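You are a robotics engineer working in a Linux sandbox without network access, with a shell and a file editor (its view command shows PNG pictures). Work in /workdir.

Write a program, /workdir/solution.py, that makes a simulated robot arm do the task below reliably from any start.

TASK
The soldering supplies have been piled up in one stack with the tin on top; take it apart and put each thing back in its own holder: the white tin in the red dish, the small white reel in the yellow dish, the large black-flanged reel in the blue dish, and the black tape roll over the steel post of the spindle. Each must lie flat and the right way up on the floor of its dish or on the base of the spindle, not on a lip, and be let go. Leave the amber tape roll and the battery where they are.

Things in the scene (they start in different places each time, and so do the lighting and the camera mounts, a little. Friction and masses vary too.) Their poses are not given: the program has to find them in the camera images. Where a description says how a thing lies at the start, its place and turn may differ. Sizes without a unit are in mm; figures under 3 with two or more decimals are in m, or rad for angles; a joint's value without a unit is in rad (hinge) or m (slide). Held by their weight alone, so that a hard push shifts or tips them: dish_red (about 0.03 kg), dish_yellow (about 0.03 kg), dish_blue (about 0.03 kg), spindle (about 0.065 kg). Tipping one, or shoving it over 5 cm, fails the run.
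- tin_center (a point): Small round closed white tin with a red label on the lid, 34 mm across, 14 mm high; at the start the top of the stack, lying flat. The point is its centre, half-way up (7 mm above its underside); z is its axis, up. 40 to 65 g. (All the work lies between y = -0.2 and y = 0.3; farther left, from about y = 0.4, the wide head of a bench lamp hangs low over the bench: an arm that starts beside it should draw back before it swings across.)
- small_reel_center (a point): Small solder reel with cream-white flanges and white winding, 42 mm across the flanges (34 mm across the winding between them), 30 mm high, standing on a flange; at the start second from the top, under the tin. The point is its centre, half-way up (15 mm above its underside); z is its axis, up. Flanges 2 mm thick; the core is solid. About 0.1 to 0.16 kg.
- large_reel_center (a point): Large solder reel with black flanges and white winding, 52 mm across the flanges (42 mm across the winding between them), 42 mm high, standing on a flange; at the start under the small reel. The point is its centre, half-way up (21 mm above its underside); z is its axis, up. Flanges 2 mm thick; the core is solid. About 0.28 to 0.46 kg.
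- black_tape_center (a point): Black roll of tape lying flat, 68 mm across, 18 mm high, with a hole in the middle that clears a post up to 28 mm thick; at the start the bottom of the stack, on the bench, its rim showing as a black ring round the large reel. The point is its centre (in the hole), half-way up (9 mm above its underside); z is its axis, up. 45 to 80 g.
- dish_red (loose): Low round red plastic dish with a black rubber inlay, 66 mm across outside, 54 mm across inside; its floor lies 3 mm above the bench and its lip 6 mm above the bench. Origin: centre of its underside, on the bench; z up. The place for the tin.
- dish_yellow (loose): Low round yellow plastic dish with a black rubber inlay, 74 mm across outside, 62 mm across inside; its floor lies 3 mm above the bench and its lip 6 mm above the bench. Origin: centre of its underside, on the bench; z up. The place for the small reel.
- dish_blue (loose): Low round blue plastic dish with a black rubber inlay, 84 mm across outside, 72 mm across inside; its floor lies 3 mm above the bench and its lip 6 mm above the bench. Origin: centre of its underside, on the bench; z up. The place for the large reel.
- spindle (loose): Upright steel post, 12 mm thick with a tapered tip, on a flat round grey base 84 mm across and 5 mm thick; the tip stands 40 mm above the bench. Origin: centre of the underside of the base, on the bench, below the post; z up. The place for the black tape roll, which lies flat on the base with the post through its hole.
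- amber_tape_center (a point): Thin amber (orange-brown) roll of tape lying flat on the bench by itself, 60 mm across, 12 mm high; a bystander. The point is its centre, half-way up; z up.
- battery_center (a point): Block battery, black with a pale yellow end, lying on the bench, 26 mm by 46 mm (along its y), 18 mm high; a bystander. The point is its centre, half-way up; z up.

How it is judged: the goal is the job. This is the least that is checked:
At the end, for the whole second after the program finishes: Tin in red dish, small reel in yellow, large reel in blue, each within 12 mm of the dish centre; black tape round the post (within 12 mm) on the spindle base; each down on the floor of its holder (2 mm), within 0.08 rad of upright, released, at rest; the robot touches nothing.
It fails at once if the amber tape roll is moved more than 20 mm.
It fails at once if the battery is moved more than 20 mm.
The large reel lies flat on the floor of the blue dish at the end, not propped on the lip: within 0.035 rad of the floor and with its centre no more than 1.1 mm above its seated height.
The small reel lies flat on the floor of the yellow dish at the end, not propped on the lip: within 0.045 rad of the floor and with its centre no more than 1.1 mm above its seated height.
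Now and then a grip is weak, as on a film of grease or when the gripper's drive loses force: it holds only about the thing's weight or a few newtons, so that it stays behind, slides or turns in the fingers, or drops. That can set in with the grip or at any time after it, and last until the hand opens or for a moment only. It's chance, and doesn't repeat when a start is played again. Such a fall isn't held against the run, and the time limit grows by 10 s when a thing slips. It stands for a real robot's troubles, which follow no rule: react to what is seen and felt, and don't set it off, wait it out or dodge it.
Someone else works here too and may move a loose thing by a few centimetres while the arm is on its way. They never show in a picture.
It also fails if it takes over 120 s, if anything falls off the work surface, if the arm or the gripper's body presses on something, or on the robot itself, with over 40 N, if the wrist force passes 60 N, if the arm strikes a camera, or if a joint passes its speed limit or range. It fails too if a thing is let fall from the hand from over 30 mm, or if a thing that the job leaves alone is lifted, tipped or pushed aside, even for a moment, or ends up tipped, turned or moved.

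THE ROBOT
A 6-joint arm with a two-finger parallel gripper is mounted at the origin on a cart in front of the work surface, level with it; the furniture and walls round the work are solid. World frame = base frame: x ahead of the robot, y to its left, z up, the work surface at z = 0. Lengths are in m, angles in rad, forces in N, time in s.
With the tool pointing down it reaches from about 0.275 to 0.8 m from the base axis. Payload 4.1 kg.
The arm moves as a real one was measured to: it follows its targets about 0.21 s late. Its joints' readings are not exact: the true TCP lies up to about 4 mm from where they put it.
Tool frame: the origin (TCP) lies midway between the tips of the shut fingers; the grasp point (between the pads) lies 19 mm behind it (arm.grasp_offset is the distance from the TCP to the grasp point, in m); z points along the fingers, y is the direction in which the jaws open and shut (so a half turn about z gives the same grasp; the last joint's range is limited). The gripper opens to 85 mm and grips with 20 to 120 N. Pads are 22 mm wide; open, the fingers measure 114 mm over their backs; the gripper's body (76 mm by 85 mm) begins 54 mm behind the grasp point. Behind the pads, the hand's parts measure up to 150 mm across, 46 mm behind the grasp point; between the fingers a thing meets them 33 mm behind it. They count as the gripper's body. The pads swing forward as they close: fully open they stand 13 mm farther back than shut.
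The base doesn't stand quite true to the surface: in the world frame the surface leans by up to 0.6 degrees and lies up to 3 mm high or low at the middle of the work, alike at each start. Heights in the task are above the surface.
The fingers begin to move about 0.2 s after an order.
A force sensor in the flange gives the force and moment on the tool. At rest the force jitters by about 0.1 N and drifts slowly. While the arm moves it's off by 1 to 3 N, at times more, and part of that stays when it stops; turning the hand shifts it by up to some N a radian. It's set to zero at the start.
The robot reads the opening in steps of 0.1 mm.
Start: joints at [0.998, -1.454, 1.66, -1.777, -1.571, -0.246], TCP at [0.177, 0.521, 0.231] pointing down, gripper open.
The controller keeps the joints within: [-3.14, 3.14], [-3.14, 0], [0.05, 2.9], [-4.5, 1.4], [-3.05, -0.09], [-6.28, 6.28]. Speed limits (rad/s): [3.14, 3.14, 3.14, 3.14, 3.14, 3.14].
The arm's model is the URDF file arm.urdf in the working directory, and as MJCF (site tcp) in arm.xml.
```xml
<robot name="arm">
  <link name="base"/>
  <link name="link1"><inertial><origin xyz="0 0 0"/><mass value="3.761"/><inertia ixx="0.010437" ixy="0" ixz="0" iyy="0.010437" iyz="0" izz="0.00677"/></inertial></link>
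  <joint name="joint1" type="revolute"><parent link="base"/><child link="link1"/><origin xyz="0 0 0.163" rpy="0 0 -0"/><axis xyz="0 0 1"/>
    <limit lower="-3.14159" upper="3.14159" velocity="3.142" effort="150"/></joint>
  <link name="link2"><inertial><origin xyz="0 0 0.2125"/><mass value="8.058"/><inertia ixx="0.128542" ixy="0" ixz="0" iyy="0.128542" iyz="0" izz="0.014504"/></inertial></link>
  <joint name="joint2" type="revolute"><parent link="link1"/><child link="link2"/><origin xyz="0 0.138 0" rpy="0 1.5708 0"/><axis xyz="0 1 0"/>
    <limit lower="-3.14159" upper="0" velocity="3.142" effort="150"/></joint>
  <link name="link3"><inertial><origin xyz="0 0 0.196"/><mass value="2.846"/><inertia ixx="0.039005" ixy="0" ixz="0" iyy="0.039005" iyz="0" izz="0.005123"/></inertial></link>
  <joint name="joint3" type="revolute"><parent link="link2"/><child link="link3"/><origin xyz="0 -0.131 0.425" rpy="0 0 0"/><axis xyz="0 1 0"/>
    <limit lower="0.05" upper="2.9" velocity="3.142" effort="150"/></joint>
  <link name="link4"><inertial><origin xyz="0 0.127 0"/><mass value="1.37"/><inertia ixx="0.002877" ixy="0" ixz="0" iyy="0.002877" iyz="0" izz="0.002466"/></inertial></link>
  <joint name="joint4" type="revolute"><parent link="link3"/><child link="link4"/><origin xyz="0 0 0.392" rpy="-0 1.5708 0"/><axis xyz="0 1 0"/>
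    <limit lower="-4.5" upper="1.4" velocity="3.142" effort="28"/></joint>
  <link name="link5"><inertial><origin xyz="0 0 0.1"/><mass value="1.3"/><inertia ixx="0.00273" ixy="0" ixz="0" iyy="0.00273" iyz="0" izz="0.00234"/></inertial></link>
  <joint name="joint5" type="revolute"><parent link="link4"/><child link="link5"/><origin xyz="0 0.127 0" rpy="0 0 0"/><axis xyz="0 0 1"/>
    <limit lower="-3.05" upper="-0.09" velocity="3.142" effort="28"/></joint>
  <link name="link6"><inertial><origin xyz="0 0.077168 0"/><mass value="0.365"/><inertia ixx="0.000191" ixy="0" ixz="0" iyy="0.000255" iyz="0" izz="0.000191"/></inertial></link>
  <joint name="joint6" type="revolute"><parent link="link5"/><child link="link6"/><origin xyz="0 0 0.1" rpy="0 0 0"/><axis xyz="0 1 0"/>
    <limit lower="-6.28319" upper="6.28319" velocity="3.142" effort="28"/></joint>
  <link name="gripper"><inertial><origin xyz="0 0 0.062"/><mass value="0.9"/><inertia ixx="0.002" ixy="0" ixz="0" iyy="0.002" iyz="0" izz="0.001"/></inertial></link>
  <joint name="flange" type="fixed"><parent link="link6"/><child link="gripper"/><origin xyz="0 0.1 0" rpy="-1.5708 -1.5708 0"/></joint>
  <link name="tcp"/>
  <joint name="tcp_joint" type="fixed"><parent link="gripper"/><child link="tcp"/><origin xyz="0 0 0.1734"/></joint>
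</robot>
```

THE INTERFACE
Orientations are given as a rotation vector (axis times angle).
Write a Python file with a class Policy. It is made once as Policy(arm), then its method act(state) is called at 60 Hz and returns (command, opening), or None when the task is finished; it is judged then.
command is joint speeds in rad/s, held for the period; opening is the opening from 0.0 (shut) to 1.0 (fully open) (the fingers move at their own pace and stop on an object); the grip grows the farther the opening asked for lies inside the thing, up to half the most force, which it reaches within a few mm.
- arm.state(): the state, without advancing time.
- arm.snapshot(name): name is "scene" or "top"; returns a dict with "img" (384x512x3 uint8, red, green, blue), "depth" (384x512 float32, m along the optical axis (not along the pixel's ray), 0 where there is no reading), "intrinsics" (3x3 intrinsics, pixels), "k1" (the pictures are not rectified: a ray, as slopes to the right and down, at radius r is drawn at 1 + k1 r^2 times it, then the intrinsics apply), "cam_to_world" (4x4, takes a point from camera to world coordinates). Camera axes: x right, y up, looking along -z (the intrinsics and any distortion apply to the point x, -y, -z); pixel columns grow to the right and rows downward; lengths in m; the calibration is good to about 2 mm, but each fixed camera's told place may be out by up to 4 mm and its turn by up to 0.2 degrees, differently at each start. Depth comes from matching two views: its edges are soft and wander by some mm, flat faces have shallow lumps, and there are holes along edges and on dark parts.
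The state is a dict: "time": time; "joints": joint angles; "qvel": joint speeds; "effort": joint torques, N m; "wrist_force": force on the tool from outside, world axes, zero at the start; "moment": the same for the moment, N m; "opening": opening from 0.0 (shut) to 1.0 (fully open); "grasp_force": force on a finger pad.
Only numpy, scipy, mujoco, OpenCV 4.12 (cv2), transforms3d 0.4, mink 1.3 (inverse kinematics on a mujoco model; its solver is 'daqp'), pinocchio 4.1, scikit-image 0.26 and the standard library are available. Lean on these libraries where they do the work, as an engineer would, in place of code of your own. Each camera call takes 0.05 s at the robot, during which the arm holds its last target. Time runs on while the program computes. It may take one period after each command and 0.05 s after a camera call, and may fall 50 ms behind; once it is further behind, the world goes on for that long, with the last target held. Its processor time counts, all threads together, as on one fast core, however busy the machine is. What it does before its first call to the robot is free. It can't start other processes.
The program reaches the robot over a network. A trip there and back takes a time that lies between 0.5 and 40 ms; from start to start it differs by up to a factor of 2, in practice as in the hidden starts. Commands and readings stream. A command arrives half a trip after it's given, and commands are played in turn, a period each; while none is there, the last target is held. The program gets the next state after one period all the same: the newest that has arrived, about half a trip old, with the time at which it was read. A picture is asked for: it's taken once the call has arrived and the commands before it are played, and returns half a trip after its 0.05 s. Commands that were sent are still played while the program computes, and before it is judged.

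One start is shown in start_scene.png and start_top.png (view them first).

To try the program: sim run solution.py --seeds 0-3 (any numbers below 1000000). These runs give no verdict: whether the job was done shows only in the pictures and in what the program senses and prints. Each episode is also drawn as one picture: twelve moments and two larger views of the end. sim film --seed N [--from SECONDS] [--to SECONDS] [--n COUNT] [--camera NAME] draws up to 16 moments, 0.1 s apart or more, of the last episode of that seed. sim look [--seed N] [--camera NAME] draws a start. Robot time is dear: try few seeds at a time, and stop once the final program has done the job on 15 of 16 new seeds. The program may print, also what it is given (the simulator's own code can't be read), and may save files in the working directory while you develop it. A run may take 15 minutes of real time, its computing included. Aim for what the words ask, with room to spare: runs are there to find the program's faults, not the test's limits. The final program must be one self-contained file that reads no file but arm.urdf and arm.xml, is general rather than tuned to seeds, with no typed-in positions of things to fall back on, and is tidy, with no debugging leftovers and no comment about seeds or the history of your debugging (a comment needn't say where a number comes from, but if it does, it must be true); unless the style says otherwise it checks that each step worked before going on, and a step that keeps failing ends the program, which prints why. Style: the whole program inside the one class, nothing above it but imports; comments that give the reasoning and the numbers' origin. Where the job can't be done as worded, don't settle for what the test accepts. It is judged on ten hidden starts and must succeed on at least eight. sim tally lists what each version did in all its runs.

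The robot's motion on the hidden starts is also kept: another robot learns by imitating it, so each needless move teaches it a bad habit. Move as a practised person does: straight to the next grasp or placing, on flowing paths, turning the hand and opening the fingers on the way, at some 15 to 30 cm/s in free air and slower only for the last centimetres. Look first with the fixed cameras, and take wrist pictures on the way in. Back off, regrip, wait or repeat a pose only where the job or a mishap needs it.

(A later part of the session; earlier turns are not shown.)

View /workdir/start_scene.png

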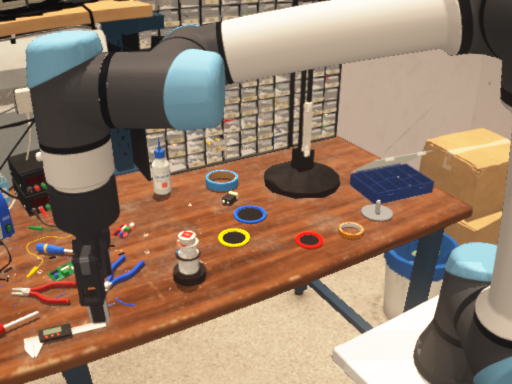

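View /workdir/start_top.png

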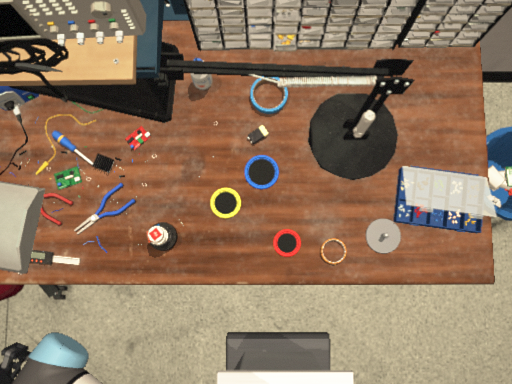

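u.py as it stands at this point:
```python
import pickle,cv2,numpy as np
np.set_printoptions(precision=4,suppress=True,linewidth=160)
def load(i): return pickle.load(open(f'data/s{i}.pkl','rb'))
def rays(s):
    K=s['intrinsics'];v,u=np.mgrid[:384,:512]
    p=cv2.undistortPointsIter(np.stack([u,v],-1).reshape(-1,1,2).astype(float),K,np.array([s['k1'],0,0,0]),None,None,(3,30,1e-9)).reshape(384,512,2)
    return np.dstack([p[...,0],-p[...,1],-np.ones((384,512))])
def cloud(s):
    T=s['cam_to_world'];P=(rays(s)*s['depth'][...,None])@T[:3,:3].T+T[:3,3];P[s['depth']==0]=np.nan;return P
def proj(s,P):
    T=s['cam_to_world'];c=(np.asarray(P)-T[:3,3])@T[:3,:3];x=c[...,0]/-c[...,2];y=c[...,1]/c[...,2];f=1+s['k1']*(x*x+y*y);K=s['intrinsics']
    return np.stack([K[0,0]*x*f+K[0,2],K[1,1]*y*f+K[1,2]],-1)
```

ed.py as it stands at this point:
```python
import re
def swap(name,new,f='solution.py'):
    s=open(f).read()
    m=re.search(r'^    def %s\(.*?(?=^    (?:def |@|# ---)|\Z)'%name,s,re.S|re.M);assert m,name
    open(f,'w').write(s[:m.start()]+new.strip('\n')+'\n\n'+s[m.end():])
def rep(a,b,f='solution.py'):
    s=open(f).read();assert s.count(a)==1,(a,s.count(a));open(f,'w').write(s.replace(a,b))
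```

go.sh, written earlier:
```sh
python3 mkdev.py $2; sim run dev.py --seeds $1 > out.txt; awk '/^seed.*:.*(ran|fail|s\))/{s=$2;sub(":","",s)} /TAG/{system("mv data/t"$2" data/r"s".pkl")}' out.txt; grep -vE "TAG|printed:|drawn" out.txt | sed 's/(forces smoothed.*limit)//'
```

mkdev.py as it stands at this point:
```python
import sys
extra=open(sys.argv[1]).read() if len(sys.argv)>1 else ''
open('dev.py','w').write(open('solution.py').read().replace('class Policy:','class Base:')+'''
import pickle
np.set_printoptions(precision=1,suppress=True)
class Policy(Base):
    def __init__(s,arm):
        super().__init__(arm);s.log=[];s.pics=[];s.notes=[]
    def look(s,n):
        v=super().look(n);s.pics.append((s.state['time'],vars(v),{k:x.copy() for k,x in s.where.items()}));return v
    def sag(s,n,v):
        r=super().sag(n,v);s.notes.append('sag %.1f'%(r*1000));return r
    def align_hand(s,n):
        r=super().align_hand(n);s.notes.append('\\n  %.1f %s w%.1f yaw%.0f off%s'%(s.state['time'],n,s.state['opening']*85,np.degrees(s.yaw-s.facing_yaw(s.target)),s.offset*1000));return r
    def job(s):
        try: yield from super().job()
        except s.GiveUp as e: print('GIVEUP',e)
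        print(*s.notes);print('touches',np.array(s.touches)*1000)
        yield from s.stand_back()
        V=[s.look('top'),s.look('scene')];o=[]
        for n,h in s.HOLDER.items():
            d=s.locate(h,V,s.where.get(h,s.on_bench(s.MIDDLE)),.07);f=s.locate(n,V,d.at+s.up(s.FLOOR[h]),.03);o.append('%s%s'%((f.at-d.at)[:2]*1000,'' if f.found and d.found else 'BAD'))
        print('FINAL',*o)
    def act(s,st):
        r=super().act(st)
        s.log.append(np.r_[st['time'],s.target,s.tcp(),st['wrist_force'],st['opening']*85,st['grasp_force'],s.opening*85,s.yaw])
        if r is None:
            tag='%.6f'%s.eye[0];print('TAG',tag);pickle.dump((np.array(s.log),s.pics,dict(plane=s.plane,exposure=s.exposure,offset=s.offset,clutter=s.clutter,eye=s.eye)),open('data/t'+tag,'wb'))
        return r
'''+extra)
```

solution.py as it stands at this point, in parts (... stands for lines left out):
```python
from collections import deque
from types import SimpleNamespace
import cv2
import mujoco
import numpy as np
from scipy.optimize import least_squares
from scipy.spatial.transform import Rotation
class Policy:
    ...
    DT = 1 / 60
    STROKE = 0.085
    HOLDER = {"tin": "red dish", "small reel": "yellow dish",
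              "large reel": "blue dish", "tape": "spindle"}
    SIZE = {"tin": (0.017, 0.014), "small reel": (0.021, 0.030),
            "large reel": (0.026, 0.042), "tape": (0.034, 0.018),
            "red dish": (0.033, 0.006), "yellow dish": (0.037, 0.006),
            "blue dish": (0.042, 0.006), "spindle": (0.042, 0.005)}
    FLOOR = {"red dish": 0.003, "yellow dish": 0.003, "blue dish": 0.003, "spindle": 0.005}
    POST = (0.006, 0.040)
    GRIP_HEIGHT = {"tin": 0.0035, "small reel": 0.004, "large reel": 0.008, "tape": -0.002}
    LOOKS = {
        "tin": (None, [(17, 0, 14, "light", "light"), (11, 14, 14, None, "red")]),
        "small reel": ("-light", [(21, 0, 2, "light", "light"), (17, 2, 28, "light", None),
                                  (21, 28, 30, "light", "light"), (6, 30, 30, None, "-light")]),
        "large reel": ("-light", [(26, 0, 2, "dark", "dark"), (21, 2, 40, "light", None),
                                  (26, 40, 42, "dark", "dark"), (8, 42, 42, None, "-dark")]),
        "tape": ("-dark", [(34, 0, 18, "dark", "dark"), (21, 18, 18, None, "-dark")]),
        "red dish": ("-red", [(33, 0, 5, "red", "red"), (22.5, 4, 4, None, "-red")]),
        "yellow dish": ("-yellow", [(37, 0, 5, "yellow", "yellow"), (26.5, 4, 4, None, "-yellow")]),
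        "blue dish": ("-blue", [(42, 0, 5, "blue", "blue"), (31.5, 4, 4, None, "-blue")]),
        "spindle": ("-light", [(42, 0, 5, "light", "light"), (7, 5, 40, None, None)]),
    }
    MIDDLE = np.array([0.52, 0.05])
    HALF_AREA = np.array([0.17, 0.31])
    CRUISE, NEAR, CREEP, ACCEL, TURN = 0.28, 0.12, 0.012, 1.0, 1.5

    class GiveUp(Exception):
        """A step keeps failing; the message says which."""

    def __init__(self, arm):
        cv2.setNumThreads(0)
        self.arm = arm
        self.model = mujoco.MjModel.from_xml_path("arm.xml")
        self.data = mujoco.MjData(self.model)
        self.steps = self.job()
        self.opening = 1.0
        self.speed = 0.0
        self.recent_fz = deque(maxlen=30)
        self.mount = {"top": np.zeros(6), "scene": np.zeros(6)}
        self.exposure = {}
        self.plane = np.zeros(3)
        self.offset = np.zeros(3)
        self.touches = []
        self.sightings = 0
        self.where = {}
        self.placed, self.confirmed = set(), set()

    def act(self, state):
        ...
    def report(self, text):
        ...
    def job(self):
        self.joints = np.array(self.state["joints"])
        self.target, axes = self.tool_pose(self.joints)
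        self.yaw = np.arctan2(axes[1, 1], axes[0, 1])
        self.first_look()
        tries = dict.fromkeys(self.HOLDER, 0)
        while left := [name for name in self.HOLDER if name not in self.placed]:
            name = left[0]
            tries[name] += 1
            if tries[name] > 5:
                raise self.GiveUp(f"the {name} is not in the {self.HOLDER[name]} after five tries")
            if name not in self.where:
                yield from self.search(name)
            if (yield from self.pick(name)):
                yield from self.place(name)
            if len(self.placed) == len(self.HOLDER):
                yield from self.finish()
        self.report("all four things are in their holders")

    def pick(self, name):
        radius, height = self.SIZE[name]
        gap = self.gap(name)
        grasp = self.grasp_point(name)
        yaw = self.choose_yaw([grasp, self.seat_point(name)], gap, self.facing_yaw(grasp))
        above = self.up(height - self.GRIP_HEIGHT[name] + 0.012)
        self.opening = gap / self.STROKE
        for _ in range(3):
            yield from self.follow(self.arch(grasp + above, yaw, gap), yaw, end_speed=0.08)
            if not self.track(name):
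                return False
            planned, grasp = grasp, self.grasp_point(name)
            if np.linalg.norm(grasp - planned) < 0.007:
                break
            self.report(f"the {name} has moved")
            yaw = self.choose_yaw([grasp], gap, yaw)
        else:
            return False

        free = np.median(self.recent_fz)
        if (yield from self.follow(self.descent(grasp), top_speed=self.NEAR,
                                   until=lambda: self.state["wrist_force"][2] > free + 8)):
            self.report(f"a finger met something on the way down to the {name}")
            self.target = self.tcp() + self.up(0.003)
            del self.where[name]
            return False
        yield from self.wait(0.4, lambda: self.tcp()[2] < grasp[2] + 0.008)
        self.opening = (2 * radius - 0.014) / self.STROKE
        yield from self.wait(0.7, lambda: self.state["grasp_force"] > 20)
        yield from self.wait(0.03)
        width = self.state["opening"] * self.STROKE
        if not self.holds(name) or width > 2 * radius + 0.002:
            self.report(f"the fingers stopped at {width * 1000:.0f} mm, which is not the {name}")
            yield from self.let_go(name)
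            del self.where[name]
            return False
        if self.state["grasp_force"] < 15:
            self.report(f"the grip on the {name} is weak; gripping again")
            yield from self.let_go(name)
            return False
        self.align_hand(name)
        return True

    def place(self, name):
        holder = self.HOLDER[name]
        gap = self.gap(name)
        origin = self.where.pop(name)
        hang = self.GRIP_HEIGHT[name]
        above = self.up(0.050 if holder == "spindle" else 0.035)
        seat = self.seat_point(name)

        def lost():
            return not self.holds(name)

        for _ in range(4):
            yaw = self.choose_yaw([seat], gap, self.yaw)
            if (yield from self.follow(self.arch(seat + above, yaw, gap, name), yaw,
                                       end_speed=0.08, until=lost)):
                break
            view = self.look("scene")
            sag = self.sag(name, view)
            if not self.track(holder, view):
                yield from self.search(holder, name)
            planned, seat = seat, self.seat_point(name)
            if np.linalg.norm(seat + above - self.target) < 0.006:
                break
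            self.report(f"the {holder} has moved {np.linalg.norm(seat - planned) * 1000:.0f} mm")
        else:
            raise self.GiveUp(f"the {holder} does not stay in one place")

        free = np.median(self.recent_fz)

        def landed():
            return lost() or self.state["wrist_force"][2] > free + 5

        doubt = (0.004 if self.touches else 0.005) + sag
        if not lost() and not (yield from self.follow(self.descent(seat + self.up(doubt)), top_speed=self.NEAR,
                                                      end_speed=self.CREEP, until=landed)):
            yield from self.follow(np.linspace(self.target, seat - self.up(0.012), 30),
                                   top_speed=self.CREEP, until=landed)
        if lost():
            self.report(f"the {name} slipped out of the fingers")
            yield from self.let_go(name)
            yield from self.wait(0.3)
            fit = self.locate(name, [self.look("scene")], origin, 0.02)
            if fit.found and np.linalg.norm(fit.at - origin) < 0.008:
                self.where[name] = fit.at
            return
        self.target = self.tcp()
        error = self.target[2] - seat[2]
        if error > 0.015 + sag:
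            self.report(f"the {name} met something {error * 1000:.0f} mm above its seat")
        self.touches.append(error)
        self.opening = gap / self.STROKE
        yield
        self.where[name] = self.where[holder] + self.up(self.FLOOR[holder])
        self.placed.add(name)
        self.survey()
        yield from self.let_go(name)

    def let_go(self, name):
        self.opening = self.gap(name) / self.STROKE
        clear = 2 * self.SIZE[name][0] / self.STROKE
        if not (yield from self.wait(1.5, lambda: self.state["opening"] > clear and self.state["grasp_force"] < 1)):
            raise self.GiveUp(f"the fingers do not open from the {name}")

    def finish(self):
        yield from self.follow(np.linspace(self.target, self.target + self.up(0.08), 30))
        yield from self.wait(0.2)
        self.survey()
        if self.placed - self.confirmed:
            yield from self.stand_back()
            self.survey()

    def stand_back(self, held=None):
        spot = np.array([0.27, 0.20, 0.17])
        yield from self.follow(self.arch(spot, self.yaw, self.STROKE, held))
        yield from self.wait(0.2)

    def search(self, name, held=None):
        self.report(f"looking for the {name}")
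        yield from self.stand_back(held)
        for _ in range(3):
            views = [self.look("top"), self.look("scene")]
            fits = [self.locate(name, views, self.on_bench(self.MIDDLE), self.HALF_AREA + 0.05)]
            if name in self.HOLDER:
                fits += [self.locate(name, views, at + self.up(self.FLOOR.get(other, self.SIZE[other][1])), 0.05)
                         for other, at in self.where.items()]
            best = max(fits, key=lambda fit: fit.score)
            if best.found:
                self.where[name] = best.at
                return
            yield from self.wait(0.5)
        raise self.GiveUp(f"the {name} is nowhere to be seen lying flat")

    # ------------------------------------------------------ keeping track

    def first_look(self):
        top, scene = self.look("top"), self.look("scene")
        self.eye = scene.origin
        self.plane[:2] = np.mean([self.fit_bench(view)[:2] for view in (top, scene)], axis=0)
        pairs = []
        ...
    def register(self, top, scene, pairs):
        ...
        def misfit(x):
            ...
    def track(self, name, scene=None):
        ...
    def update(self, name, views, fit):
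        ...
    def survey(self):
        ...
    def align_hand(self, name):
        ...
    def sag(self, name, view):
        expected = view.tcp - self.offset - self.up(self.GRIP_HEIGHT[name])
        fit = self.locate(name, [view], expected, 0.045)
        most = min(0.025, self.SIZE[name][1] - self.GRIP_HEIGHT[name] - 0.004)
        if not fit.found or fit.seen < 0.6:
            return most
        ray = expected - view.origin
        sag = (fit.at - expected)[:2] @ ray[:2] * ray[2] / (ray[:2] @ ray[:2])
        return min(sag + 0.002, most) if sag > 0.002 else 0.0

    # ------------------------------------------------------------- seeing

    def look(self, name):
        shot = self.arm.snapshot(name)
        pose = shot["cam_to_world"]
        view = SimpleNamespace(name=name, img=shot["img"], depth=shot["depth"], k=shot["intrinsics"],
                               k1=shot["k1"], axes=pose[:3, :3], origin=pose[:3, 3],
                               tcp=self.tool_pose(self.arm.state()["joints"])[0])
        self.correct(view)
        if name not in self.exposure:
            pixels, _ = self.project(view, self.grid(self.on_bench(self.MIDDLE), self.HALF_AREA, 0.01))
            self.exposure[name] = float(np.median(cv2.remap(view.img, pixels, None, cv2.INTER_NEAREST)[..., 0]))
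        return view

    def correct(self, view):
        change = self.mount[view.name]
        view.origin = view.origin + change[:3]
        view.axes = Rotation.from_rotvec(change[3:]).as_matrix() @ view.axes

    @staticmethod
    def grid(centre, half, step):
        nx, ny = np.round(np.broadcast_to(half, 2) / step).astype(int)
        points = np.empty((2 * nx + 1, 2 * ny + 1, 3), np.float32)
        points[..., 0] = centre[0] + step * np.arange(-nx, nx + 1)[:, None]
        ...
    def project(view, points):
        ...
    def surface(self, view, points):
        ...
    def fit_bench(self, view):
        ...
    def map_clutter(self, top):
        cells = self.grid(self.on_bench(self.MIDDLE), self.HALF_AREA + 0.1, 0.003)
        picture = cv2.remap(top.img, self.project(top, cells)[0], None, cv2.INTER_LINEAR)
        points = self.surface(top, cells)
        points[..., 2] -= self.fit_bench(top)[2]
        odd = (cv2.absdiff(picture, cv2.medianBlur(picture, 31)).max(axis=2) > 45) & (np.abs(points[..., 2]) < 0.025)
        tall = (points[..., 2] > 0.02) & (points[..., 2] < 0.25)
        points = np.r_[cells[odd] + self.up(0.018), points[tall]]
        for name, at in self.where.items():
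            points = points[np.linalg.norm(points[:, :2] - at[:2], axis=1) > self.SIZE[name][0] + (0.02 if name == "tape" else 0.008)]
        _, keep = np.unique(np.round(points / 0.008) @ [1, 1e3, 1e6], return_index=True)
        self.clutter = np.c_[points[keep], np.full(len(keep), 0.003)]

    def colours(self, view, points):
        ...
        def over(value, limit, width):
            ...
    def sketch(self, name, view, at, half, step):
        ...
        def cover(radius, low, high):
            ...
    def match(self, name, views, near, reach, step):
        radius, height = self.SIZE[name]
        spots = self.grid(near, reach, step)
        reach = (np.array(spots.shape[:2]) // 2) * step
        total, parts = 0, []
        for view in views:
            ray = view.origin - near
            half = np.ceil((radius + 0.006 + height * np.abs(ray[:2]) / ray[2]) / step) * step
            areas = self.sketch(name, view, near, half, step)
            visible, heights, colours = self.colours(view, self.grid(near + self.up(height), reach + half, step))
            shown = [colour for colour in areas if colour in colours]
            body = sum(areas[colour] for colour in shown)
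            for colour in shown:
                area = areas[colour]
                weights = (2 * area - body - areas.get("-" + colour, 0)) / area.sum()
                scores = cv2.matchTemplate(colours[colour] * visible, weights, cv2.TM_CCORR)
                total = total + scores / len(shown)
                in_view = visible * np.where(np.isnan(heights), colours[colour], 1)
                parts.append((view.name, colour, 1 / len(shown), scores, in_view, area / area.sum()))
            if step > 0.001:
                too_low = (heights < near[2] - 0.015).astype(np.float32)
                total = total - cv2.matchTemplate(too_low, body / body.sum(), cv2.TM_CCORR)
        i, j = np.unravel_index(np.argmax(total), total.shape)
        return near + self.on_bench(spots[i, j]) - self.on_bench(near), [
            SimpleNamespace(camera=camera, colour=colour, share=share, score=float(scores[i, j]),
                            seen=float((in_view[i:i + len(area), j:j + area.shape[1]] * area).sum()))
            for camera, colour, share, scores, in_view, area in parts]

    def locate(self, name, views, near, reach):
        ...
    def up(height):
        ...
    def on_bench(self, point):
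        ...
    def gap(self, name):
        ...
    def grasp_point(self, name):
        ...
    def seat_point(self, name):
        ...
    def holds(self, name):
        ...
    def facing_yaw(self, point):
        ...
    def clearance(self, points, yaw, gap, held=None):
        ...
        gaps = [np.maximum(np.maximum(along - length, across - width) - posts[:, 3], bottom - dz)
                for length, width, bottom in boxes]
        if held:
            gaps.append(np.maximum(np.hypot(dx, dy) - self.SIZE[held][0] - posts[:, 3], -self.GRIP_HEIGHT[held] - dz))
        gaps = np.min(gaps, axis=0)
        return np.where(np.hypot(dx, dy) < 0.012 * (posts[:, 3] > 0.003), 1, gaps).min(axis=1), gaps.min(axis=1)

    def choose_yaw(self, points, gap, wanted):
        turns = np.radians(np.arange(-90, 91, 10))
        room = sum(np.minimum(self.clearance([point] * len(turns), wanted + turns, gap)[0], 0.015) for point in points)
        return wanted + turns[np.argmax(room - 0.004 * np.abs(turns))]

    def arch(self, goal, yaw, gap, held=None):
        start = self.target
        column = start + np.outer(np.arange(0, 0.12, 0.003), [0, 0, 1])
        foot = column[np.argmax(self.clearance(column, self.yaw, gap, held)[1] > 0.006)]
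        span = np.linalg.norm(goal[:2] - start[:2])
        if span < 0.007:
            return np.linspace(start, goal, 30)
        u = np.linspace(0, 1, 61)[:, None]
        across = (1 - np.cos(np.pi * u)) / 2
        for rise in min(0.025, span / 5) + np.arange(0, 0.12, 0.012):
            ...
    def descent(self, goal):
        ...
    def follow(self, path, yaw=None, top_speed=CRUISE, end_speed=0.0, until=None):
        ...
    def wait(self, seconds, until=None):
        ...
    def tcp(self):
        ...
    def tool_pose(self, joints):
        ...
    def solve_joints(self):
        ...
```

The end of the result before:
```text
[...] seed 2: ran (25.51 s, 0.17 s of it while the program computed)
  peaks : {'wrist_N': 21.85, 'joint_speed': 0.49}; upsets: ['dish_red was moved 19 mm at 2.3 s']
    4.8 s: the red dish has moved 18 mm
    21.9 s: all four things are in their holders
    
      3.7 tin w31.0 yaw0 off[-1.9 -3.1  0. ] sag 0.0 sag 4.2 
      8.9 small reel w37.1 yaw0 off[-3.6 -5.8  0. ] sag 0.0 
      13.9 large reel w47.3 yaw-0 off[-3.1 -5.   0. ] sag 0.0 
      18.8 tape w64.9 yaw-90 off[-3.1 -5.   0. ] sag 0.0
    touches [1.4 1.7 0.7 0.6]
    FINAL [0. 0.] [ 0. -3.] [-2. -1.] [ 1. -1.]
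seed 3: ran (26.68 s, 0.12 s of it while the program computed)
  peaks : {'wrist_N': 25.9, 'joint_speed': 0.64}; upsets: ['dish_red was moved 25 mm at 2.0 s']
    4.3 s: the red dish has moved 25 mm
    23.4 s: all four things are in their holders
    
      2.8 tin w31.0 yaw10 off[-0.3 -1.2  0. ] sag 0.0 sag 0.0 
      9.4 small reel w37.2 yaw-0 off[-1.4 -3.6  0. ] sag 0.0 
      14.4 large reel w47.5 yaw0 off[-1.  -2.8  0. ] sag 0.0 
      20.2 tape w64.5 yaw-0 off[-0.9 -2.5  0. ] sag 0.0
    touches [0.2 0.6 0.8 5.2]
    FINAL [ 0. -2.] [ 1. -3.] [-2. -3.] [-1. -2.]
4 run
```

```bash
cd /workdir; cat > pl.py <<'E'
from u import *
import sys
rows=[]
for s in sys.argv[1:]:
    L,pics,_=pickle.load(open(f'data/r{s}.pkl','rb'));t=L[:,0];W=1800;im=np.full((480,W,3),255,'u1');X=t/t[-1]*W
    v=np.r_[0,0,np.linalg.norm(L[4:,4:7]-L[:-4,4:7],axis=1)/(t[4:]-t[:-4]),0,0]
    for k in range(int(t[-1])+1): x=int(k/t[-1]*W);cv2.line(im,(x,0),(x,480),(225,)*3);cv2.putText(im,str(k),(x,12),0,.4,0)
    for y in(220,400):cv2.line(im,(0,y),(W,y),(200,)*3)
    for y,c in[(220-L[:,6]*1000,(255,0,0)),(220-v*500,(0,150,0)),(400-L[:,9]*6,(0,0,255)),(470-L[:,11],(0,0,0)),(470-L[:,10],(200,0,200))]:
        cv2.polylines(im,[np.c_[X,y].astype('i4')],False,c,1,16)
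    for p in pics: cv2.circle(im,(int(p[0]/t[-1]*W),225),3,0,-1)
    rows.append(im)
cv2.imwrite('a.png',np.vstack(rows))
E
python3 pl.py 0 2 3
```

View /workdir/a.png

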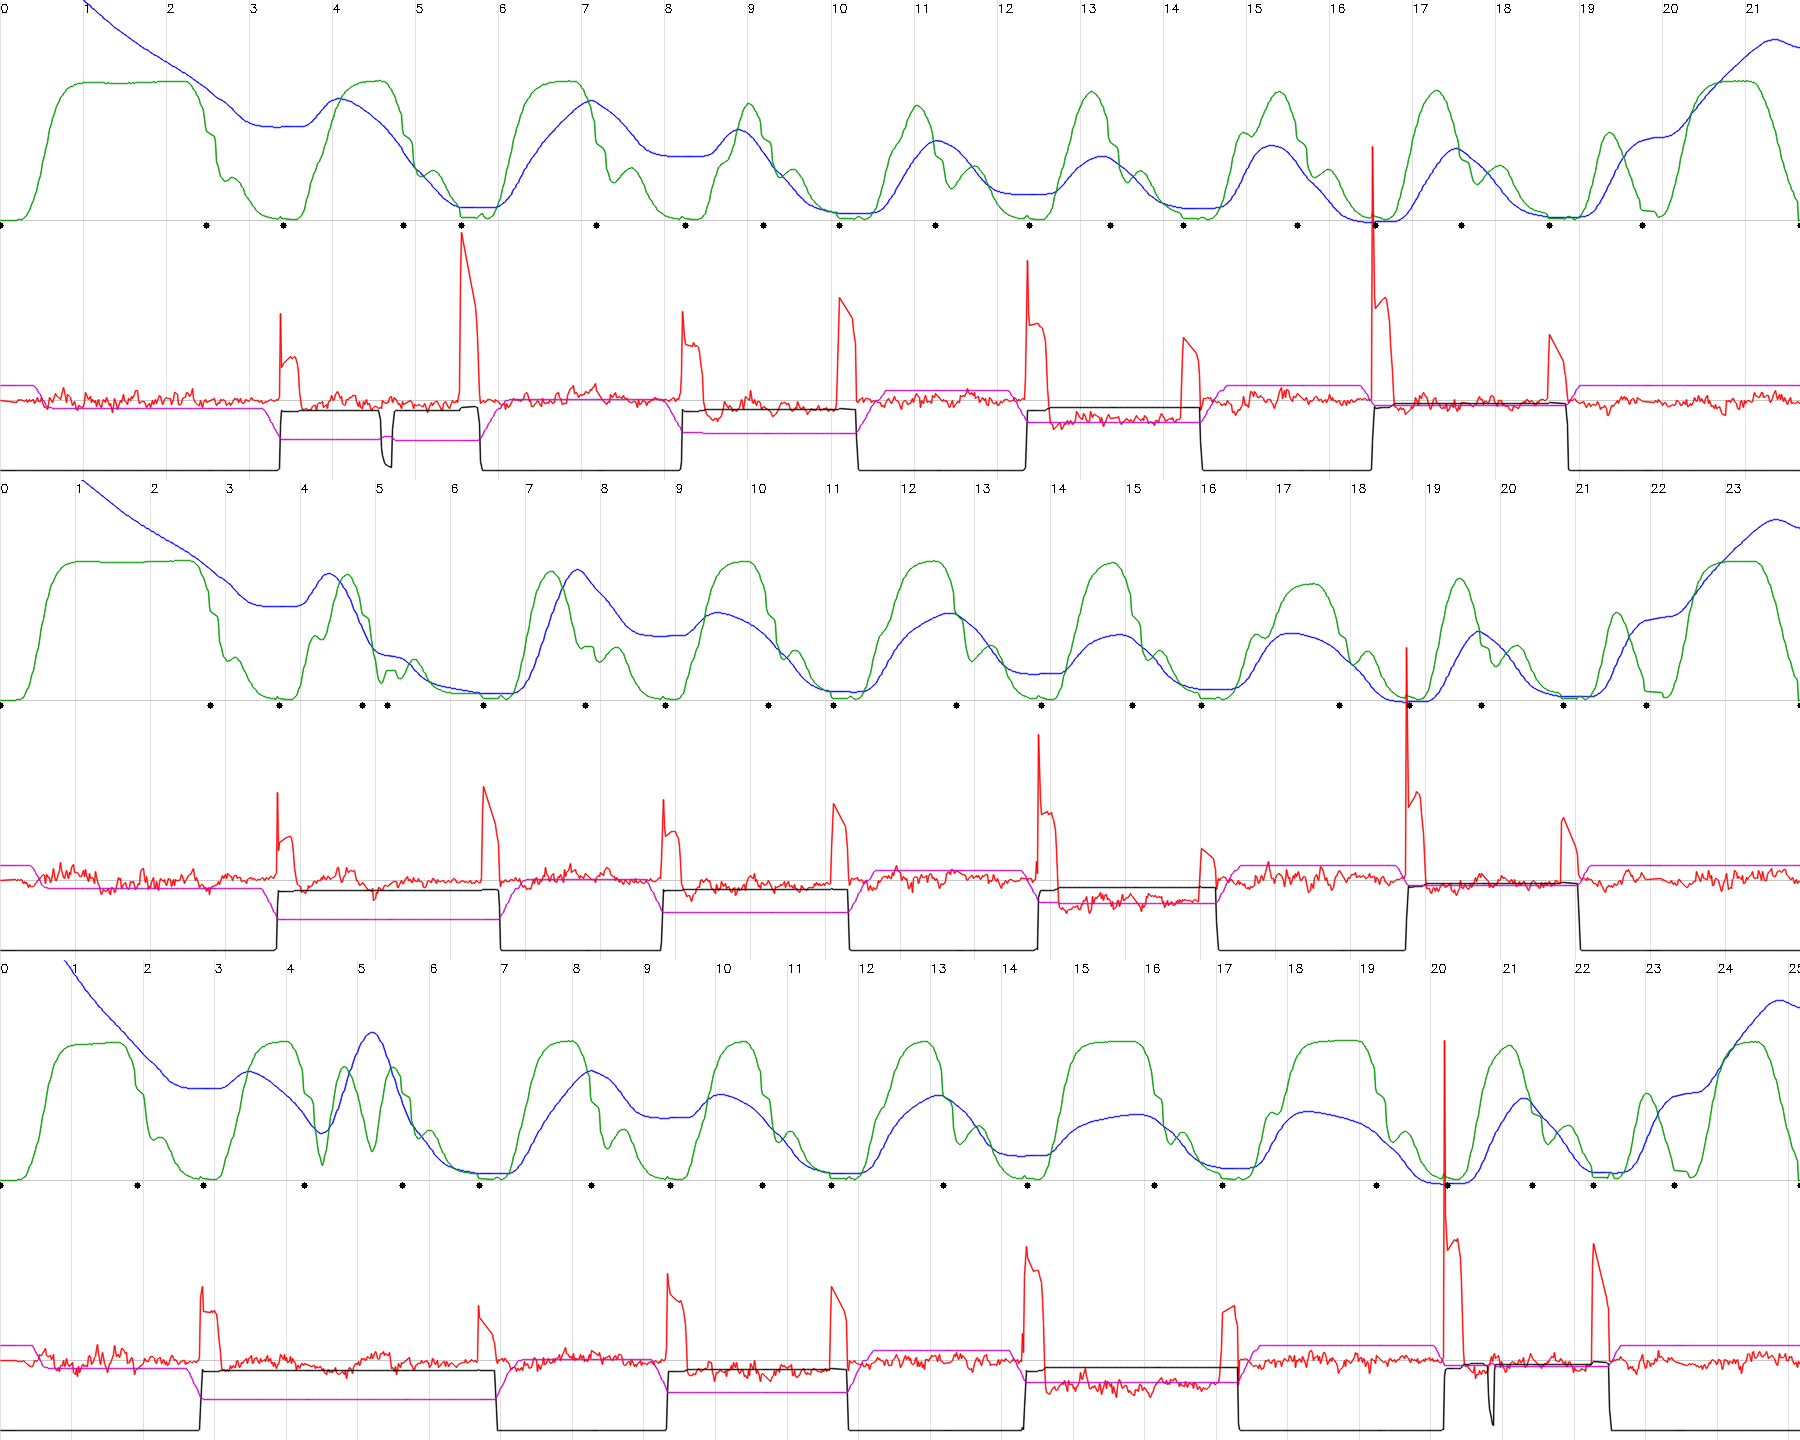

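```bash
cd /workdir; cat > rp.py <<'E'
from u import *
from solution import Policy
from types import SimpleNamespace as NS
def run(s):
    L,pics,x=pickle.load(open(f'data/r{s}.pkl','rb'));p=Policy(None);vars(p).update(x);return L,[(t,NS(**v),w) for t,v,w in pics],p
E
cat > v.py <<'E'
from rp import *
np.set_printoptions(precision=1)
for s in range(4):
    L,pics,p=run(s)
    for t,v,w in pics:
        n=[n for n in p.HOLDER if n not in w]
        if not n or v.name!='scene':continue
        n=n[0];e=v.tcp-p.offset-p.up(p.GRIP_HEIGHT[n]);f=p.locate(n,[v],e,.045);ray=e-v.origin
        k=np.searchsorted(L[:,0],t);print(s,n,'sag %.1f'%((f.at-e)[:2]@ray[:2]*ray[2]/(ray[:2]@ray[:2])*1000),f.found,'%.2f'%f.seen,(L[k-1:k+2,0]-t)*1000,(L[k,4:7]-v.tcp)*1000,(L[k+1,4:7]-v.tcp)*1000)
c=p.clutter;print(w['red dish']*1000,c[np.linalg.norm(c[:,:2]-w['red dish'][:2],axis=1)<.08]*1000)
E
python3 v.py
```

```text
0 tin sag -4.5 False 0.29 [] [-0. -0. -0.] [0. 0. 0.]
0 tin sag 0.2 True 0.71 [-16.6   0.   83.4] [1.2 7.9 8.3] [-0.2 -1.5 -2. ]
0 small reel sag -7.0 True 0.97 [-16.6   0.   83.4] [6.2 2.9 8.5] [-1.2 -0.5 -2. ]
0 large reel sag -0.9 True 0.96 [-16.6   0.   83.4] [1.9 9.4 4.1] [-0.4 -1.8 -1.2]
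0 tape sag -2.0 True 0.92 [-16.6   0.   83.4] [-2.9 -6.2  4.4] [ 0.5  1.2 -1.3]
1 tin sag 8.4 False 0.47 [] [0. 0. 0.] [-0. -0.  0.]
1 tin sag -3.4 True 0.90 [-16.7   0.  100. ] [-0.6  8.9 11.5] [ 0.1 -1.2 -2.1]
1 small reel sag -5.8 True 0.91 [-16.6   0.  100. ] [-11.4  -3.1   8.4] [ 1.6  0.5 -1.7]
1 large reel sag -2.4 True 0.94 [-16.7   0.  100. ] [9.2 8.6 5.2] [-1.4 -1.2 -1.3]
1 tape sag -2.7 True 0.85 [-16.7   0.  100. ] [ -0.3 -13.    1.8] [ 0.   1.9 -0.8]
2 tin sag 1.6 False 0.31 [] [-0.  0. -0.] [0. 0. 0.]
2 tin sag -9.6 True 0.86 [-16.6   0.   83.4] [ 4.6  0.5 10.5] [-0.9 -0.1 -2.4]
2 tin sag 2.0 True 0.92 [-16.7   0.   83.3] [-3.6  2.1  0.7] [ 0.8 -0.5 -0.3]
2 small reel sag -3.1 True 0.99 [-16.7   0.   83.3] [4.2 9.1 5.8] [-0.8 -1.7 -1.5]
2 large reel sag -4.1 True 0.97 [-16.7   0.   83.3] [ -0.8 -10.4   4.3] [ 0.1  2.  -1.2]
2 tape sag -2.4 True 0.84 [-16.6   0.   83.4] [-3.3 -5.5  3.4] [ 0.6  1.  -1.1]
3 tin sag 2.6 False 0.34 [] [-0.  0.  0.] [0. 0. 0.]
3 tin sag -2.7 True 0.90 [-16.6   0.  100. ] [-11.    4.5   8.4] [ 1.6 -0.7 -1.6]
3 tin sag -11.4 True 0.94 [-16.7   0.  100. ] [ 0.4 -0.3 14.5] [-0.1  0.  -2.5]
3 small reel sag -2.5 True 0.95 [-16.6   0.  100. ] [-2.  12.2  7.4] [ 0.2 -1.8 -1.5]
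3 large reel sag -0.1 True 0.97 [-16.6   0.  100. ] [-1.1 13.7  4.6] [ 0.1 -2.1 -1.1]
3 tape sag 1.9 True 0.94 [-16.7   0.  100. ] [-5.2  5.5  8.4] [ 0.7 -0.7 -1.7]
[630.4 207.6  -0.4] [[704.2 235.6 226.9   3. ]
 [700.3 234.8 249.7   3. ]
 [693.9 237.7 246.1   3. ]]
```

```bash
cd /workdir; cat > e2.py <<'E'
from ed import *
swap('look','''
    def look(self, name):
        before = self.arm.state()
        shot = self.arm.snapshot(name)
        after = self.arm.state()
        back = min(1.0, 0.05 / max(after["time"] - before["time"], 1e-3))
        joints = after["joints"] + back * (before["joints"] - after["joints"])
        pose = shot["cam_to_world"]
        view = SimpleNamespace(name=name, img=shot["img"], depth=shot["depth"], k=shot["intrinsics"],
                               k1=shot["k1"], axes=pose[:3, :3], origin=pose[:3, 3],
                               tcp=self.tool_pose(joints)[0])
        self.correct(view)
        if name not in self.exposure:
            pixels, _ = self.project(view, self.grid(self.on_bench(self.MIDDLE), self.HALF_AREA, 0.01))
            self.exposure[name] = float(np.median(cv2.remap(view.img, pixels, None, cv2.INTER_NEAREST)[..., 0]))
        return view
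''')
rep('''        tall = (points[..., 2] > 0.02) & (points[..., 2] < 0.25)
''','''        overhead = cv2.dilate((points[..., 2] > 0.25).astype(np.uint8), np.ones((15, 15))) > 0
        tall = (points[..., 2] > 0.02) & ~overhead
''')
rep('''                total = total - cv2.matchTemplate(too_low, body / body.sum(), cv2.TM_CCORR)
''','''                total = total - cv2.matchTemplate(too_low, body / body.sum(), cv2.TM_CCORR)
        total = total - np.minimum(5 * np.linalg.norm(spots - near, axis=2), 0.1)
''')
swap('clearance','''
    def obstacles(self):
        posts = [[*(at + self.up(self.SIZE[name][1])), self.SIZE[name][0]] for name, at in self.where.items()]
        if "spindle" in self.where:
            posts.append([*(self.where["spindle"] + self.up(self.POST[1])), self.POST[0]])
        return np.r_[posts, self.clutter] + np.r_[self.offset, 0]

    def clearance(self, posts, points, yaw, gap, held=None):
        posts = posts[np.all((posts[:, :2] > points.min(axis=0)[:2] - 0.13)
                             & (posts[:, :2] < points.max(axis=0)[:2] + 0.13), axis=1)]
        dx, dy, dz = (posts[:, k] - points[:, k, None] for k in range(3))
        cos, sin = np.reshape(np.cos(yaw), (-1, 1)), np.reshape(np.sin(yaw), (-1, 1))
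        along, across = np.abs(dx * cos + dy * sin), np.abs(dy * cos - dx * sin)
        boxes = [(g / 2 + 0.015, 0.012, 0.013 * (g / self.STROKE) ** 3) for g in (gap, gap - 0.018)]
        boxes += [(gap / 4 + 0.054, 0.02, 0.045), (0.043, 0.038, 0.07)]
        gaps = [np.maximum(np.maximum(along - length, across - width) - posts[:, 3], bottom - dz)
                for length, width, bottom in boxes]
        if held:
            gaps.append(np.maximum(np.hypot(dx, dy) - self.SIZE[held][0] - posts[:, 3], -self.GRIP_HEIGHT[held] - dz))
        return np.min(gaps, axis=(0, 2), initial=1.0)
''')
swap('choose_yaw','''
    def choose_yaw(self, points, gap, wanted):
        turns = np.radians(np.arange(-90, 91, 10))
        posts, merit = self.obstacles(), -0.005 * np.abs(turns)
        for point in points:
            beside = posts[np.linalg.norm(posts[:, :2] - point[:2], axis=1) > 0.012]
            room = self.clearance(beside, np.tile(point, (len(turns), 1)), wanted + turns, gap)
            merit += np.minimum(room, 0.012) + 2 * np.minimum(room, 0.004)
        return wanted + turns[np.argmax(merit)]
''')
swap('arch','''
    def arch(self, goal, yaw, gap, held=None, lift=0.0):
        start, posts = self.target, self.obstacles()
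        span = np.linalg.norm(goal[:2] - start[:2])
        if span < 0.007:
            return np.linspace(start, goal, 30)
        under = posts[np.linalg.norm(posts[:, :2] - start[:2], axis=1) < 0.03]
        column = start + np.outer(np.arange(lift, 0.12, 0.003), [0, 0, 1])
        foot = column[np.argmax(self.clearance(under, column, self.yaw, gap, held) > 0.006)]
        u = np.linspace(0, 1, 61)
        across, bow = (1 - np.cos(np.pi * u)) / 2, 1 - np.abs(2 * u - 1) ** 3
        path = foot + np.outer(across, goal - foot)
        if start[1] > 0.38:
            path[:, 0] = foot[0] + (goal[0] - foot[0]) * across ** 3
        level = np.where(u < 0.5, foot[2], goal[2])
        profiles = [path[:, 2] + min(0.02, span / 5) * bow]
        profiles += [level + (level.max() + rise - level) * bow for rise in np.arange(0.008, 0.09, 0.016)]
        best, least_short = None, np.inf
        for heights in profiles:
            path[:, 2] = heights
            room = self.clearance(posts, path[::3], self.yaw + (yaw - self.yaw) * across[::3], gap, held)
            ends = np.minimum(room[0] + 0.15 * span * across[::3], room[-1] + 0.15 * span * (1 - across[::3]))
            short = np.max(np.minimum(ends - 0.003, 0.016) - room)
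            if short < least_short - 0.001:
                best, least_short = path.copy(), short
            if short <= 0:
                break
        return np.r_[np.linspace(start, foot, 12), best]
''')
swap('pick','''
    def pick(self, name):
        radius, height = self.SIZE[name]
        gap = self.gap(name)
        grasp = self.grasp_point(name)
        yaw = self.choose_yaw([grasp, self.seat_point(name)], gap, self.facing_yaw(grasp))
        above = self.up(height - self.GRIP_HEIGHT[name] + 0.012)
        self.opening = gap / self.STROKE
        for _ in range(3):
            yield from self.follow(self.arch(grasp + above, yaw, gap), yaw, end_speed=0.08)
            if not self.track(name):
                return False
            planned, grasp = grasp, self.grasp_point(name)
            if np.linalg.norm(grasp - planned) < 0.009:
                break
            self.report(f"the {name} has moved")
            yaw = self.choose_yaw([grasp], gap, yaw)
        else:
            return False

        free = np.median(self.recent_fz)
        if (yield from self.follow(self.descent(grasp), top_speed=self.NEAR,
                                   until=lambda: self.state["wrist_force"][2] > free + 8)):
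            self.report(f"a finger met something on the way down to the {name}")
            self.target = self.tcp() + self.up(0.003)
            self.unsure.add(name)
            return False
        yield from self.wait(0.4, lambda: self.tcp()[2] < grasp[2] + 0.012)
        for _ in range(2):
            top = yield from self.close(name)
            width = self.state["opening"] * self.STROKE
            if not self.holds(name) or width > 2 * radius + 0.002:
                self.report(f"the fingers stopped at {width * 1000:.0f} mm, which is not the {name}")
                self.unsure.add(name)
                break
            if self.state["grasp_force"] > self.FIRM:
                scene = self.look("scene")
                self.align_hand(name, scene)
                self.survey([top, scene], [name, *(self.placed - self.confirmed)], in_hand=name)
                return True
            self.report(f"the grip on the {name} is weak")
            yield from self.let_go(name)
        yield from self.let_go(name)
        return False

    def close(self, name):
        width = 2 * self.SIZE[name][0]
        for gap in np.arange(width + 0.012, width - 0.005, -0.07 * self.DT):
            self.opening = gap / self.STROKE
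            yield
        self.opening = (width - 0.014) / self.STROKE
        yield
        top = self.look("top")
        yield
        yield from self.wait(0.5, lambda: self.state["grasp_force"] > 2 * self.FIRM or not self.holds(name))
        return top
''')
swap('place','''
    def place(self, name):
        holder = self.HOLDER[name]
        gap = self.gap(name)
        origin = self.where.pop(name)
        overlap = self.SIZE[name][1] - self.GRIP_HEIGHT[name]
        above = self.up(0.055 if holder == "spindle" else 0.035)
        seat, lift = self.seat_point(name), overlap - 0.008
        self.least_grip = np.inf

        def lost():
            return not self.holds(name)

        for _ in range(4):
            yaw = self.choose_yaw([seat], gap, self.yaw)
            if (yield from self.follow(self.arch(seat + above, yaw, gap, name, lift), yaw,
                                       end_speed=0.08, until=lost)):
                return (yield from self.after_slip(name, origin))
            view = self.look("scene")
            sag = self.sag(name, view)
            if not self.track(holder, view):
                yield from self.search(holder, name)
            seat, lift = self.seat_point(name), 0.0
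            if np.linalg.norm(seat + above - self.target) < 0.007:
                break
            self.report(f"the {holder} has moved")
        else:
            raise self.GiveUp(f"the {holder} does not stay in one place")

        free = np.median(self.recent_fz)

        def landed():
            return lost() or self.state["wrist_force"][2] > free + 5

        self.least_grip = np.inf
        yield from self.follow(self.descent(seat + self.up(0.0045 + sag)), top_speed=self.NEAR, end_speed=self.CREEP,
                               until=lambda: landed() or self.least_grip < self.FIRM)
        if not landed():
            self.target[:2] = seat[:2]
            yield from self.follow(np.linspace(self.target, seat - self.up(0.006), 30),
                                   top_speed=self.CREEP, until=landed)
        self.target = np.r_[self.target[:2], self.tcp()[2]]
        if lost():
            return (yield from self.after_slip(name, origin))
        error = self.target[2] - seat[2]
        self.touches.append(error)
        self.opening = gap / self.STROKE
        yield
        self.where[name] = self.where[holder] + self.up(self.FLOOR[holder])
        self.placed.add(name)
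        self.survey([self.look("top"), self.look("scene")], self.HOLDER, in_hand=name)
        yield from self.let_go(name)

    def after_slip(self, name, origin):
        self.report(f"the {name} slipped out of the fingers")
        self.where[name] = origin
        self.unsure.add(name)
        yield from self.let_go(name)
        views = [self.look("top"), self.look("scene")]
        fit = self.locate(name, views, origin, 0.02)
        if fit.found and fit.seen > 0.7 and np.linalg.norm(fit.at - origin) < 0.008:
            self.where[name] = fit.at
            self.unsure.discard(name)
''')
swap('finish','''
    def finish(self):
        yield from self.follow(np.linspace(self.target, self.target + self.up(0.08), 30))
        self.survey([self.look("top"), self.look("scene")], self.HOLDER)
        if self.placed - self.confirmed:
            yield from self.stand_back()
            self.survey([self.look("top"), self.look("scene")], self.HOLDER)
''')
swap('search','''
    def search(self, name, held=None):
        self.report(f"looking for the {name}")
        yield from self.stand_back(held)
        for _ in range(3):
            views = [self.look("top"), self.look("scene")]
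            fits = [self.locate(name, views, self.on_bench(self.MIDDLE), self.HALF_AREA + 0.05)]
            if name in self.HOLDER:
                fits += [self.locate(name, views, at + self.up(self.FLOOR.get(other, self.SIZE[other][1])), 0.03)
                         for other, at in self.where.items() if other != name]
            best = max(fits, key=lambda fit: fit.found * fit.score)
            if best.found:
                self.where[name] = best.at
                self.unsure.discard(name)
                return
            yield from self.wait(0.5)
        raise self.GiveUp(f"the {name} is nowhere to be seen lying flat")
''')
rep("            if name not in self.where:\n","            if name in self.unsure:\n")
rep('''            del self.where[name]
        return name in self.where''','''            self.unsure.add(name)
        return name not in self.unsure''')
swap('survey','''
    def survey(self, views, names, in_hand=None):
        for name in names:
            holder = self.HOLDER[name]
            dish = self.locate(holder, views, self.where[holder], 0.07)
            if dish.found:
                self.update(holder, views, dish)
            if name not in self.placed or name == in_hand:
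                continue
            seat = self.where[holder] + self.up(self.FLOOR[holder])
            fit = self.locate(name, views, seat, 0.03)
            if fit.found and np.linalg.norm(fit.at - seat) < 0.009:
                self.where[name] = fit.at
                self.confirmed.add(name)
            elif fit.seen > 0.8 and (fit.found or fit.missing):
                self.report(f"the {name} does not sit properly in the {holder}")
                self.placed.discard(name)
                self.confirmed.discard(name)
                self.unsure.add(name)
        for name in [name for name in names if name not in self.placed and name != in_hand][:1]:
            fit = self.locate(name, views, self.where[name], 0.012)
            if fit.found and fit.seen > 0.8:
                self.where[name] = fit.at
''')
swap('align_hand','''
    def align_hand(self, name, view):
        if name == "small reel" or abs(self.facing_yaw(view.tcp) - self.yaw) > 0.7:
            return
        expected = np.r_[(view.tcp - self.offset)[:2], self.where[name][2]]
        fit = self.locate(name, [view], expected, 0.012)
        if fit.found:
            jaws = np.array([np.cos(self.yaw), np.sin(self.yaw), 0])
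            self.sightings += 1
            self.offset += jaws * (jaws @ (expected - fit.at)) / self.sightings
''')
rep("        return min(sag + 0.002, most) if sag > 0.002 else 0.0","        self.raw = sag\n        return np.clip(sag - 0.001 + (0.004 if self.least_grip < self.FIRM else 0), 0, most)")
rep("        self.placed, self.confirmed = set(), set()","        self.placed, self.confirmed, self.unsure = set(), set(), set()\n        self.least_grip = np.inf")
rep('''        try:
            next''','''        self.least_grip = min(self.least_grip, state["grasp_force"])
        try:
            next''')
rep("    class GiveUp","    FIRM = 20\n\n    class GiveUp")
rep("r=super().sag(n,v);s.notes.append('sag %.1f'%(r*1000))","s.raw=np.nan;r=super().sag(n,v);s.notes.append('sag %.1f/%.1f grip%.0f'%(s.raw*1000,r*1000,s.least_grip))",'mkdev.py')
rep("def align_hand(s,n):\n        r=super().align_hand(n)","def align_hand(s,n,v):\n        r=super().align_hand(n,v)",'mkdev.py')
E
python3 e2.py; bash go.sh 4-13
```

```text
seed 4: ran (25.34 s, 0.12 s of it while the program computed)
  peaks : {'wrist_N': 27.96, 'joint_speed': 0.46}
    21.5 s: all four things are in their holders
    
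      3.7 tin w31.1 yaw-0 off[-0.2 -0.4  0. ] sag 1.4/0.4 grip59 
      8.1 small reel w37.5 yaw-0 off[-0.2 -0.4  0. ] sag 1.1/0.1 grip59 
      13.2 large reel w48.1 yaw-0 off[-0.3 -0.6  0. ] sag -0.6/0.0 grip60 
      17.9 tape w64.9 yaw-0 off[-0.4 -0.7  0. ] sag -0.3/0.0 grip63
    touches [1.2 1.7 1.7 1.8]
    FINAL [1. 0.] [ 0. -1.] [3. 0.] [0. 0.]
seed 5: ran (24.12 s, 0.16 s of it while the program computed)
  peaks : {'wrist_N': 17.16, 'joint_speed': 0.49}
    21.0 s: all four things are in their holders
    
      3.6 tin w31.4 yaw-0 off[-1.5 -2.3  0. ] sag -0.0/0.0 grip59 
      8.5 small reel w38.0 yaw-30 off[-1.5 -2.3  0. ] sag -1.4/0.0 grip59 
      12.8 large reel w47.1 yaw-20 off[-1.5 -2.3  0. ] sag 0.2/0.0 grip60 
      17.6 tape w65.3 yaw-30 off[-1.6 -2.4  0. ] sag 0.8/0.0 grip62
    touches [1.4 1.1 0.6 0.7]
    FINAL [ 1. -1.]BAD [ 2. -1.] [-1.  0.] [1. 1.]
seed 6: ran (29.22 s, 0.22 s of it while the program computed)
  peaks : {'wrist_N': 19.39, 'joint_speed': 0.38}
    3.9 s: the tin slipped out of the fingers
    6.2 s: the tin slipped out of the fingers
    25.5 s: all four things are in their holders
    
      3.5 tin w31.4 yaw-30 off[-3.5 -2.2  0. ] 
      5.7 tin w31.1 yaw-30 off[-3.5 -2.2  0. ] 
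      8.0 tin w31.1 yaw-30 off[-3.5 -2.2  0. ] sag 1.0/0.0 grip59 
      12.2 small reel w37.5 yaw0 off[-3.5 -2.2  0. ] sag 0.0/0.0 grip59 
      18.1 large reel w48.1 yaw-0 off[-3.4 -2.   0. ] sag 1.1/0.1 grip60 
      22.3 tape w65.0 yaw10 off[-3.3 -1.8  0. ] sag -1.3/0.0 grip63
    touches [1.  1.3 1.7 0.9]
    FINAL [0. 0.] [-2. -2.] [0. 0.]BAD [ 1. -2.]
seed 7: ran (24.42 s, 0.15 s of it while the program computed)
  peaks : {'wrist_N': 17.92, 'joint_speed': 0.48}
    20.7 s: all four things are in their holders
    
      3.9 tin w31.1 yaw-0 off[0.2 0.2 0. ] sag 1.9/0.9 grip59 
      9.0 small reel w37.5 yaw-0 off[0.2 0.2 0. ] sag 1.5/4.5 grip10 
      13.4 large reel w47.7 yaw0 off[0. 0. 0.] sag -0.4/0.0 grip60 
      17.5 tape w65.1 yaw-0 off[-0.1 -0.2  0. ] sag 2.0/1.0 grip63
    touches [1.9 4.5 1.4 1.3]
    FINAL [0. 2.] [-1.  0.] [0. 2.] [1. 0.]
seed 8: ran (27.79 s, 0.17 s of it while the program computed)
  peaks : {'wrist_N': 25.52, 'joint_speed': 0.58}; upsets: ['dish_red was moved 16 mm at 3.9 s']
    4.4 s: the red dish has moved
    24.1 s: all four things are in their holders
    
      2.9 tin w31.1 yaw0 off[-0.7 -1.8  0. ] sag -1.3/0.0 grip59 sag -0.7/0.0 grip59 
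      8.6 small reel w37.6 yaw-0 off[-0.7 -1.8  0. ] sag -2.2/0.0 grip59 
      13.6 large reel w47.4 yaw0 off[-0.7 -1.8  0. ] sag -0.0/0.0 grip60 
      20.2 tape w65.3 yaw0 off[-0.7 -1.8  0. ] sag -0.6/0.0 grip63
    touches [0.8 0.5 0.5 0.6]
    FINAL [ 2. -2.] [ 0. -1.] [-1. -2.] [ 0. -1.]
seed 9: ran (23.6 s, 0.19 s of it while the program computed)
  peaks : {'wrist_N': 19.61, 'joint_speed': 0.53}; upsets: ['dish_red was moved 22 mm at 2.1 s']
    20.1 s: all four things are in their holders
    
      3.4 tin w31.1 yaw10 off[-1.  -2.6  0. ] sag -0.0/0.0 grip59 
      8.1 small reel w38.1 yaw0 off[-1.  -2.6  0. ] sag -0.4/0.0 grip59 
      12.9 large reel w47.5 yaw-10 off[-1.2 -2.9  0. ] sag -0.0/0.0 grip60 
      17.0 tape w65.0 yaw-10 off[-1.4 -3.   0. ] sag 1.5/0.5 grip62
    touches [1.4 0.9 0.9 1.1]
    FINAL [2. 1.] [0. 0.] [0. 0.] [0. 1.]
seed 10: ran (30.27 s, 0.12 s of it while the program computed)
  peaks : {'wrist_N': 24.28, 'joint_speed': 0.5}
    4.9 s: the tin slipped out of the fingers
    26.7 s: all four things are in their holders
    
      4.4 tin w31.1 yaw0 off[-0. -0.  0.] 
      6.8 tin w31.1 yaw0 off[-0. -0.  0.] sag 0.1/0.0 grip59 
      12.0 small reel w37.5 yaw10 off[-0. -0.  0.] sag 0.7/0.0 grip59 
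      16.4 large reel w47.7 yaw0 off[-0.3 -0.3  0. ] sag -0.0/0.0 grip60 
      22.8 tape w65.0 yaw0 off[-0.4 -0.5  0. ] sag -0.7/0.0 grip63
    touches [ 0.3  0.9 -0.1 -0.1]
    FINAL [2. 2.] [0. 0.] [1. 3.] [1. 2.]
seed 11: ran (23.62 s, 0.13 s of it while the program computed)
  peaks : {'wrist_N': 17.8, 'joint_speed': 0.6}
    20.3 s: all four things are in their holders
    
      3.6 tin w31.1 yaw30 off[0.1 1.1 0. ] sag 0.8/0.0 grip59 
      8.7 small reel w37.5 yaw0 off[0.1 1.1 0. ] sag -0.3/0.0 grip59 
      12.9 large reel w47.5 yaw-10 off[0.6 1.6 0. ] sag -1.6/0.0 grip59 
      17.4 tape w65.3 yaw0 off[0.6 1.6 0. ] sag 0.5/0.0 grip62
    touches [2.  1.  0.5 1.6]
    FINAL [0. 1.] [-1.  0.] [ 1. -3.] [-1.  0.]
seed 12: ran (26.44 s, 0.12 s of it while the program computed)
  peaks : {'wrist_N': 22.89, 'joint_speed': 0.61}
    23.3 s: all four things are in their holders
    
      2.7 tin w31.1 yaw0 off[-0.8 -2.1  0. ] sag -0.0/0.0 grip59 
      7.3 small reel w38.0 yaw0 off[-0.8 -2.1  0. ] sag -0.0/0.0 grip59 
      14.1 large reel w47.4 yaw0 off[-0.8 -2.1  0. ] sag 0.2/0.0 grip60 
      19.8 tape w65.3 yaw0 off[-0.8 -2.1  0. ] sag 0.2/0.0 grip62
    touches [0.6 1.  0.4 1.2]
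    FINAL [ 1. -1.] [ 0. -1.] [0. 0.] [0. 0.]
seed 13: ran (26.16 s, 0.14 s of it while the program computed)
  peaks : {'wrist_N': 27.05, 'joint_speed': 0.47}; upsets: ['dish_red was moved 32 mm at 2.0 s']
    22.3 s: all four things are in their holders
    
      3.6 tin w31.1 yaw0 off[-0.4 -0.8  0. ] sag 0.9/0.0 grip59 
      8.8 small reel w38.1 yaw-0 off[-0.4 -0.8  0. ] sag 1.6/0.6 grip59 
      13.6 large reel w47.5 yaw0 off[-0.6 -1.3  0. ] sag 1.5/0.5 grip60 
      18.1 tape w64.9 yaw-0 off[-0.6 -1.4  0. ] sag 0.0/0.0 grip63
    touches [1.4 0.6 2.  0.9]
    FINAL [ 0. -1.] [-1.  0.] [1. 1.] [-1. -2.]
10 run
```

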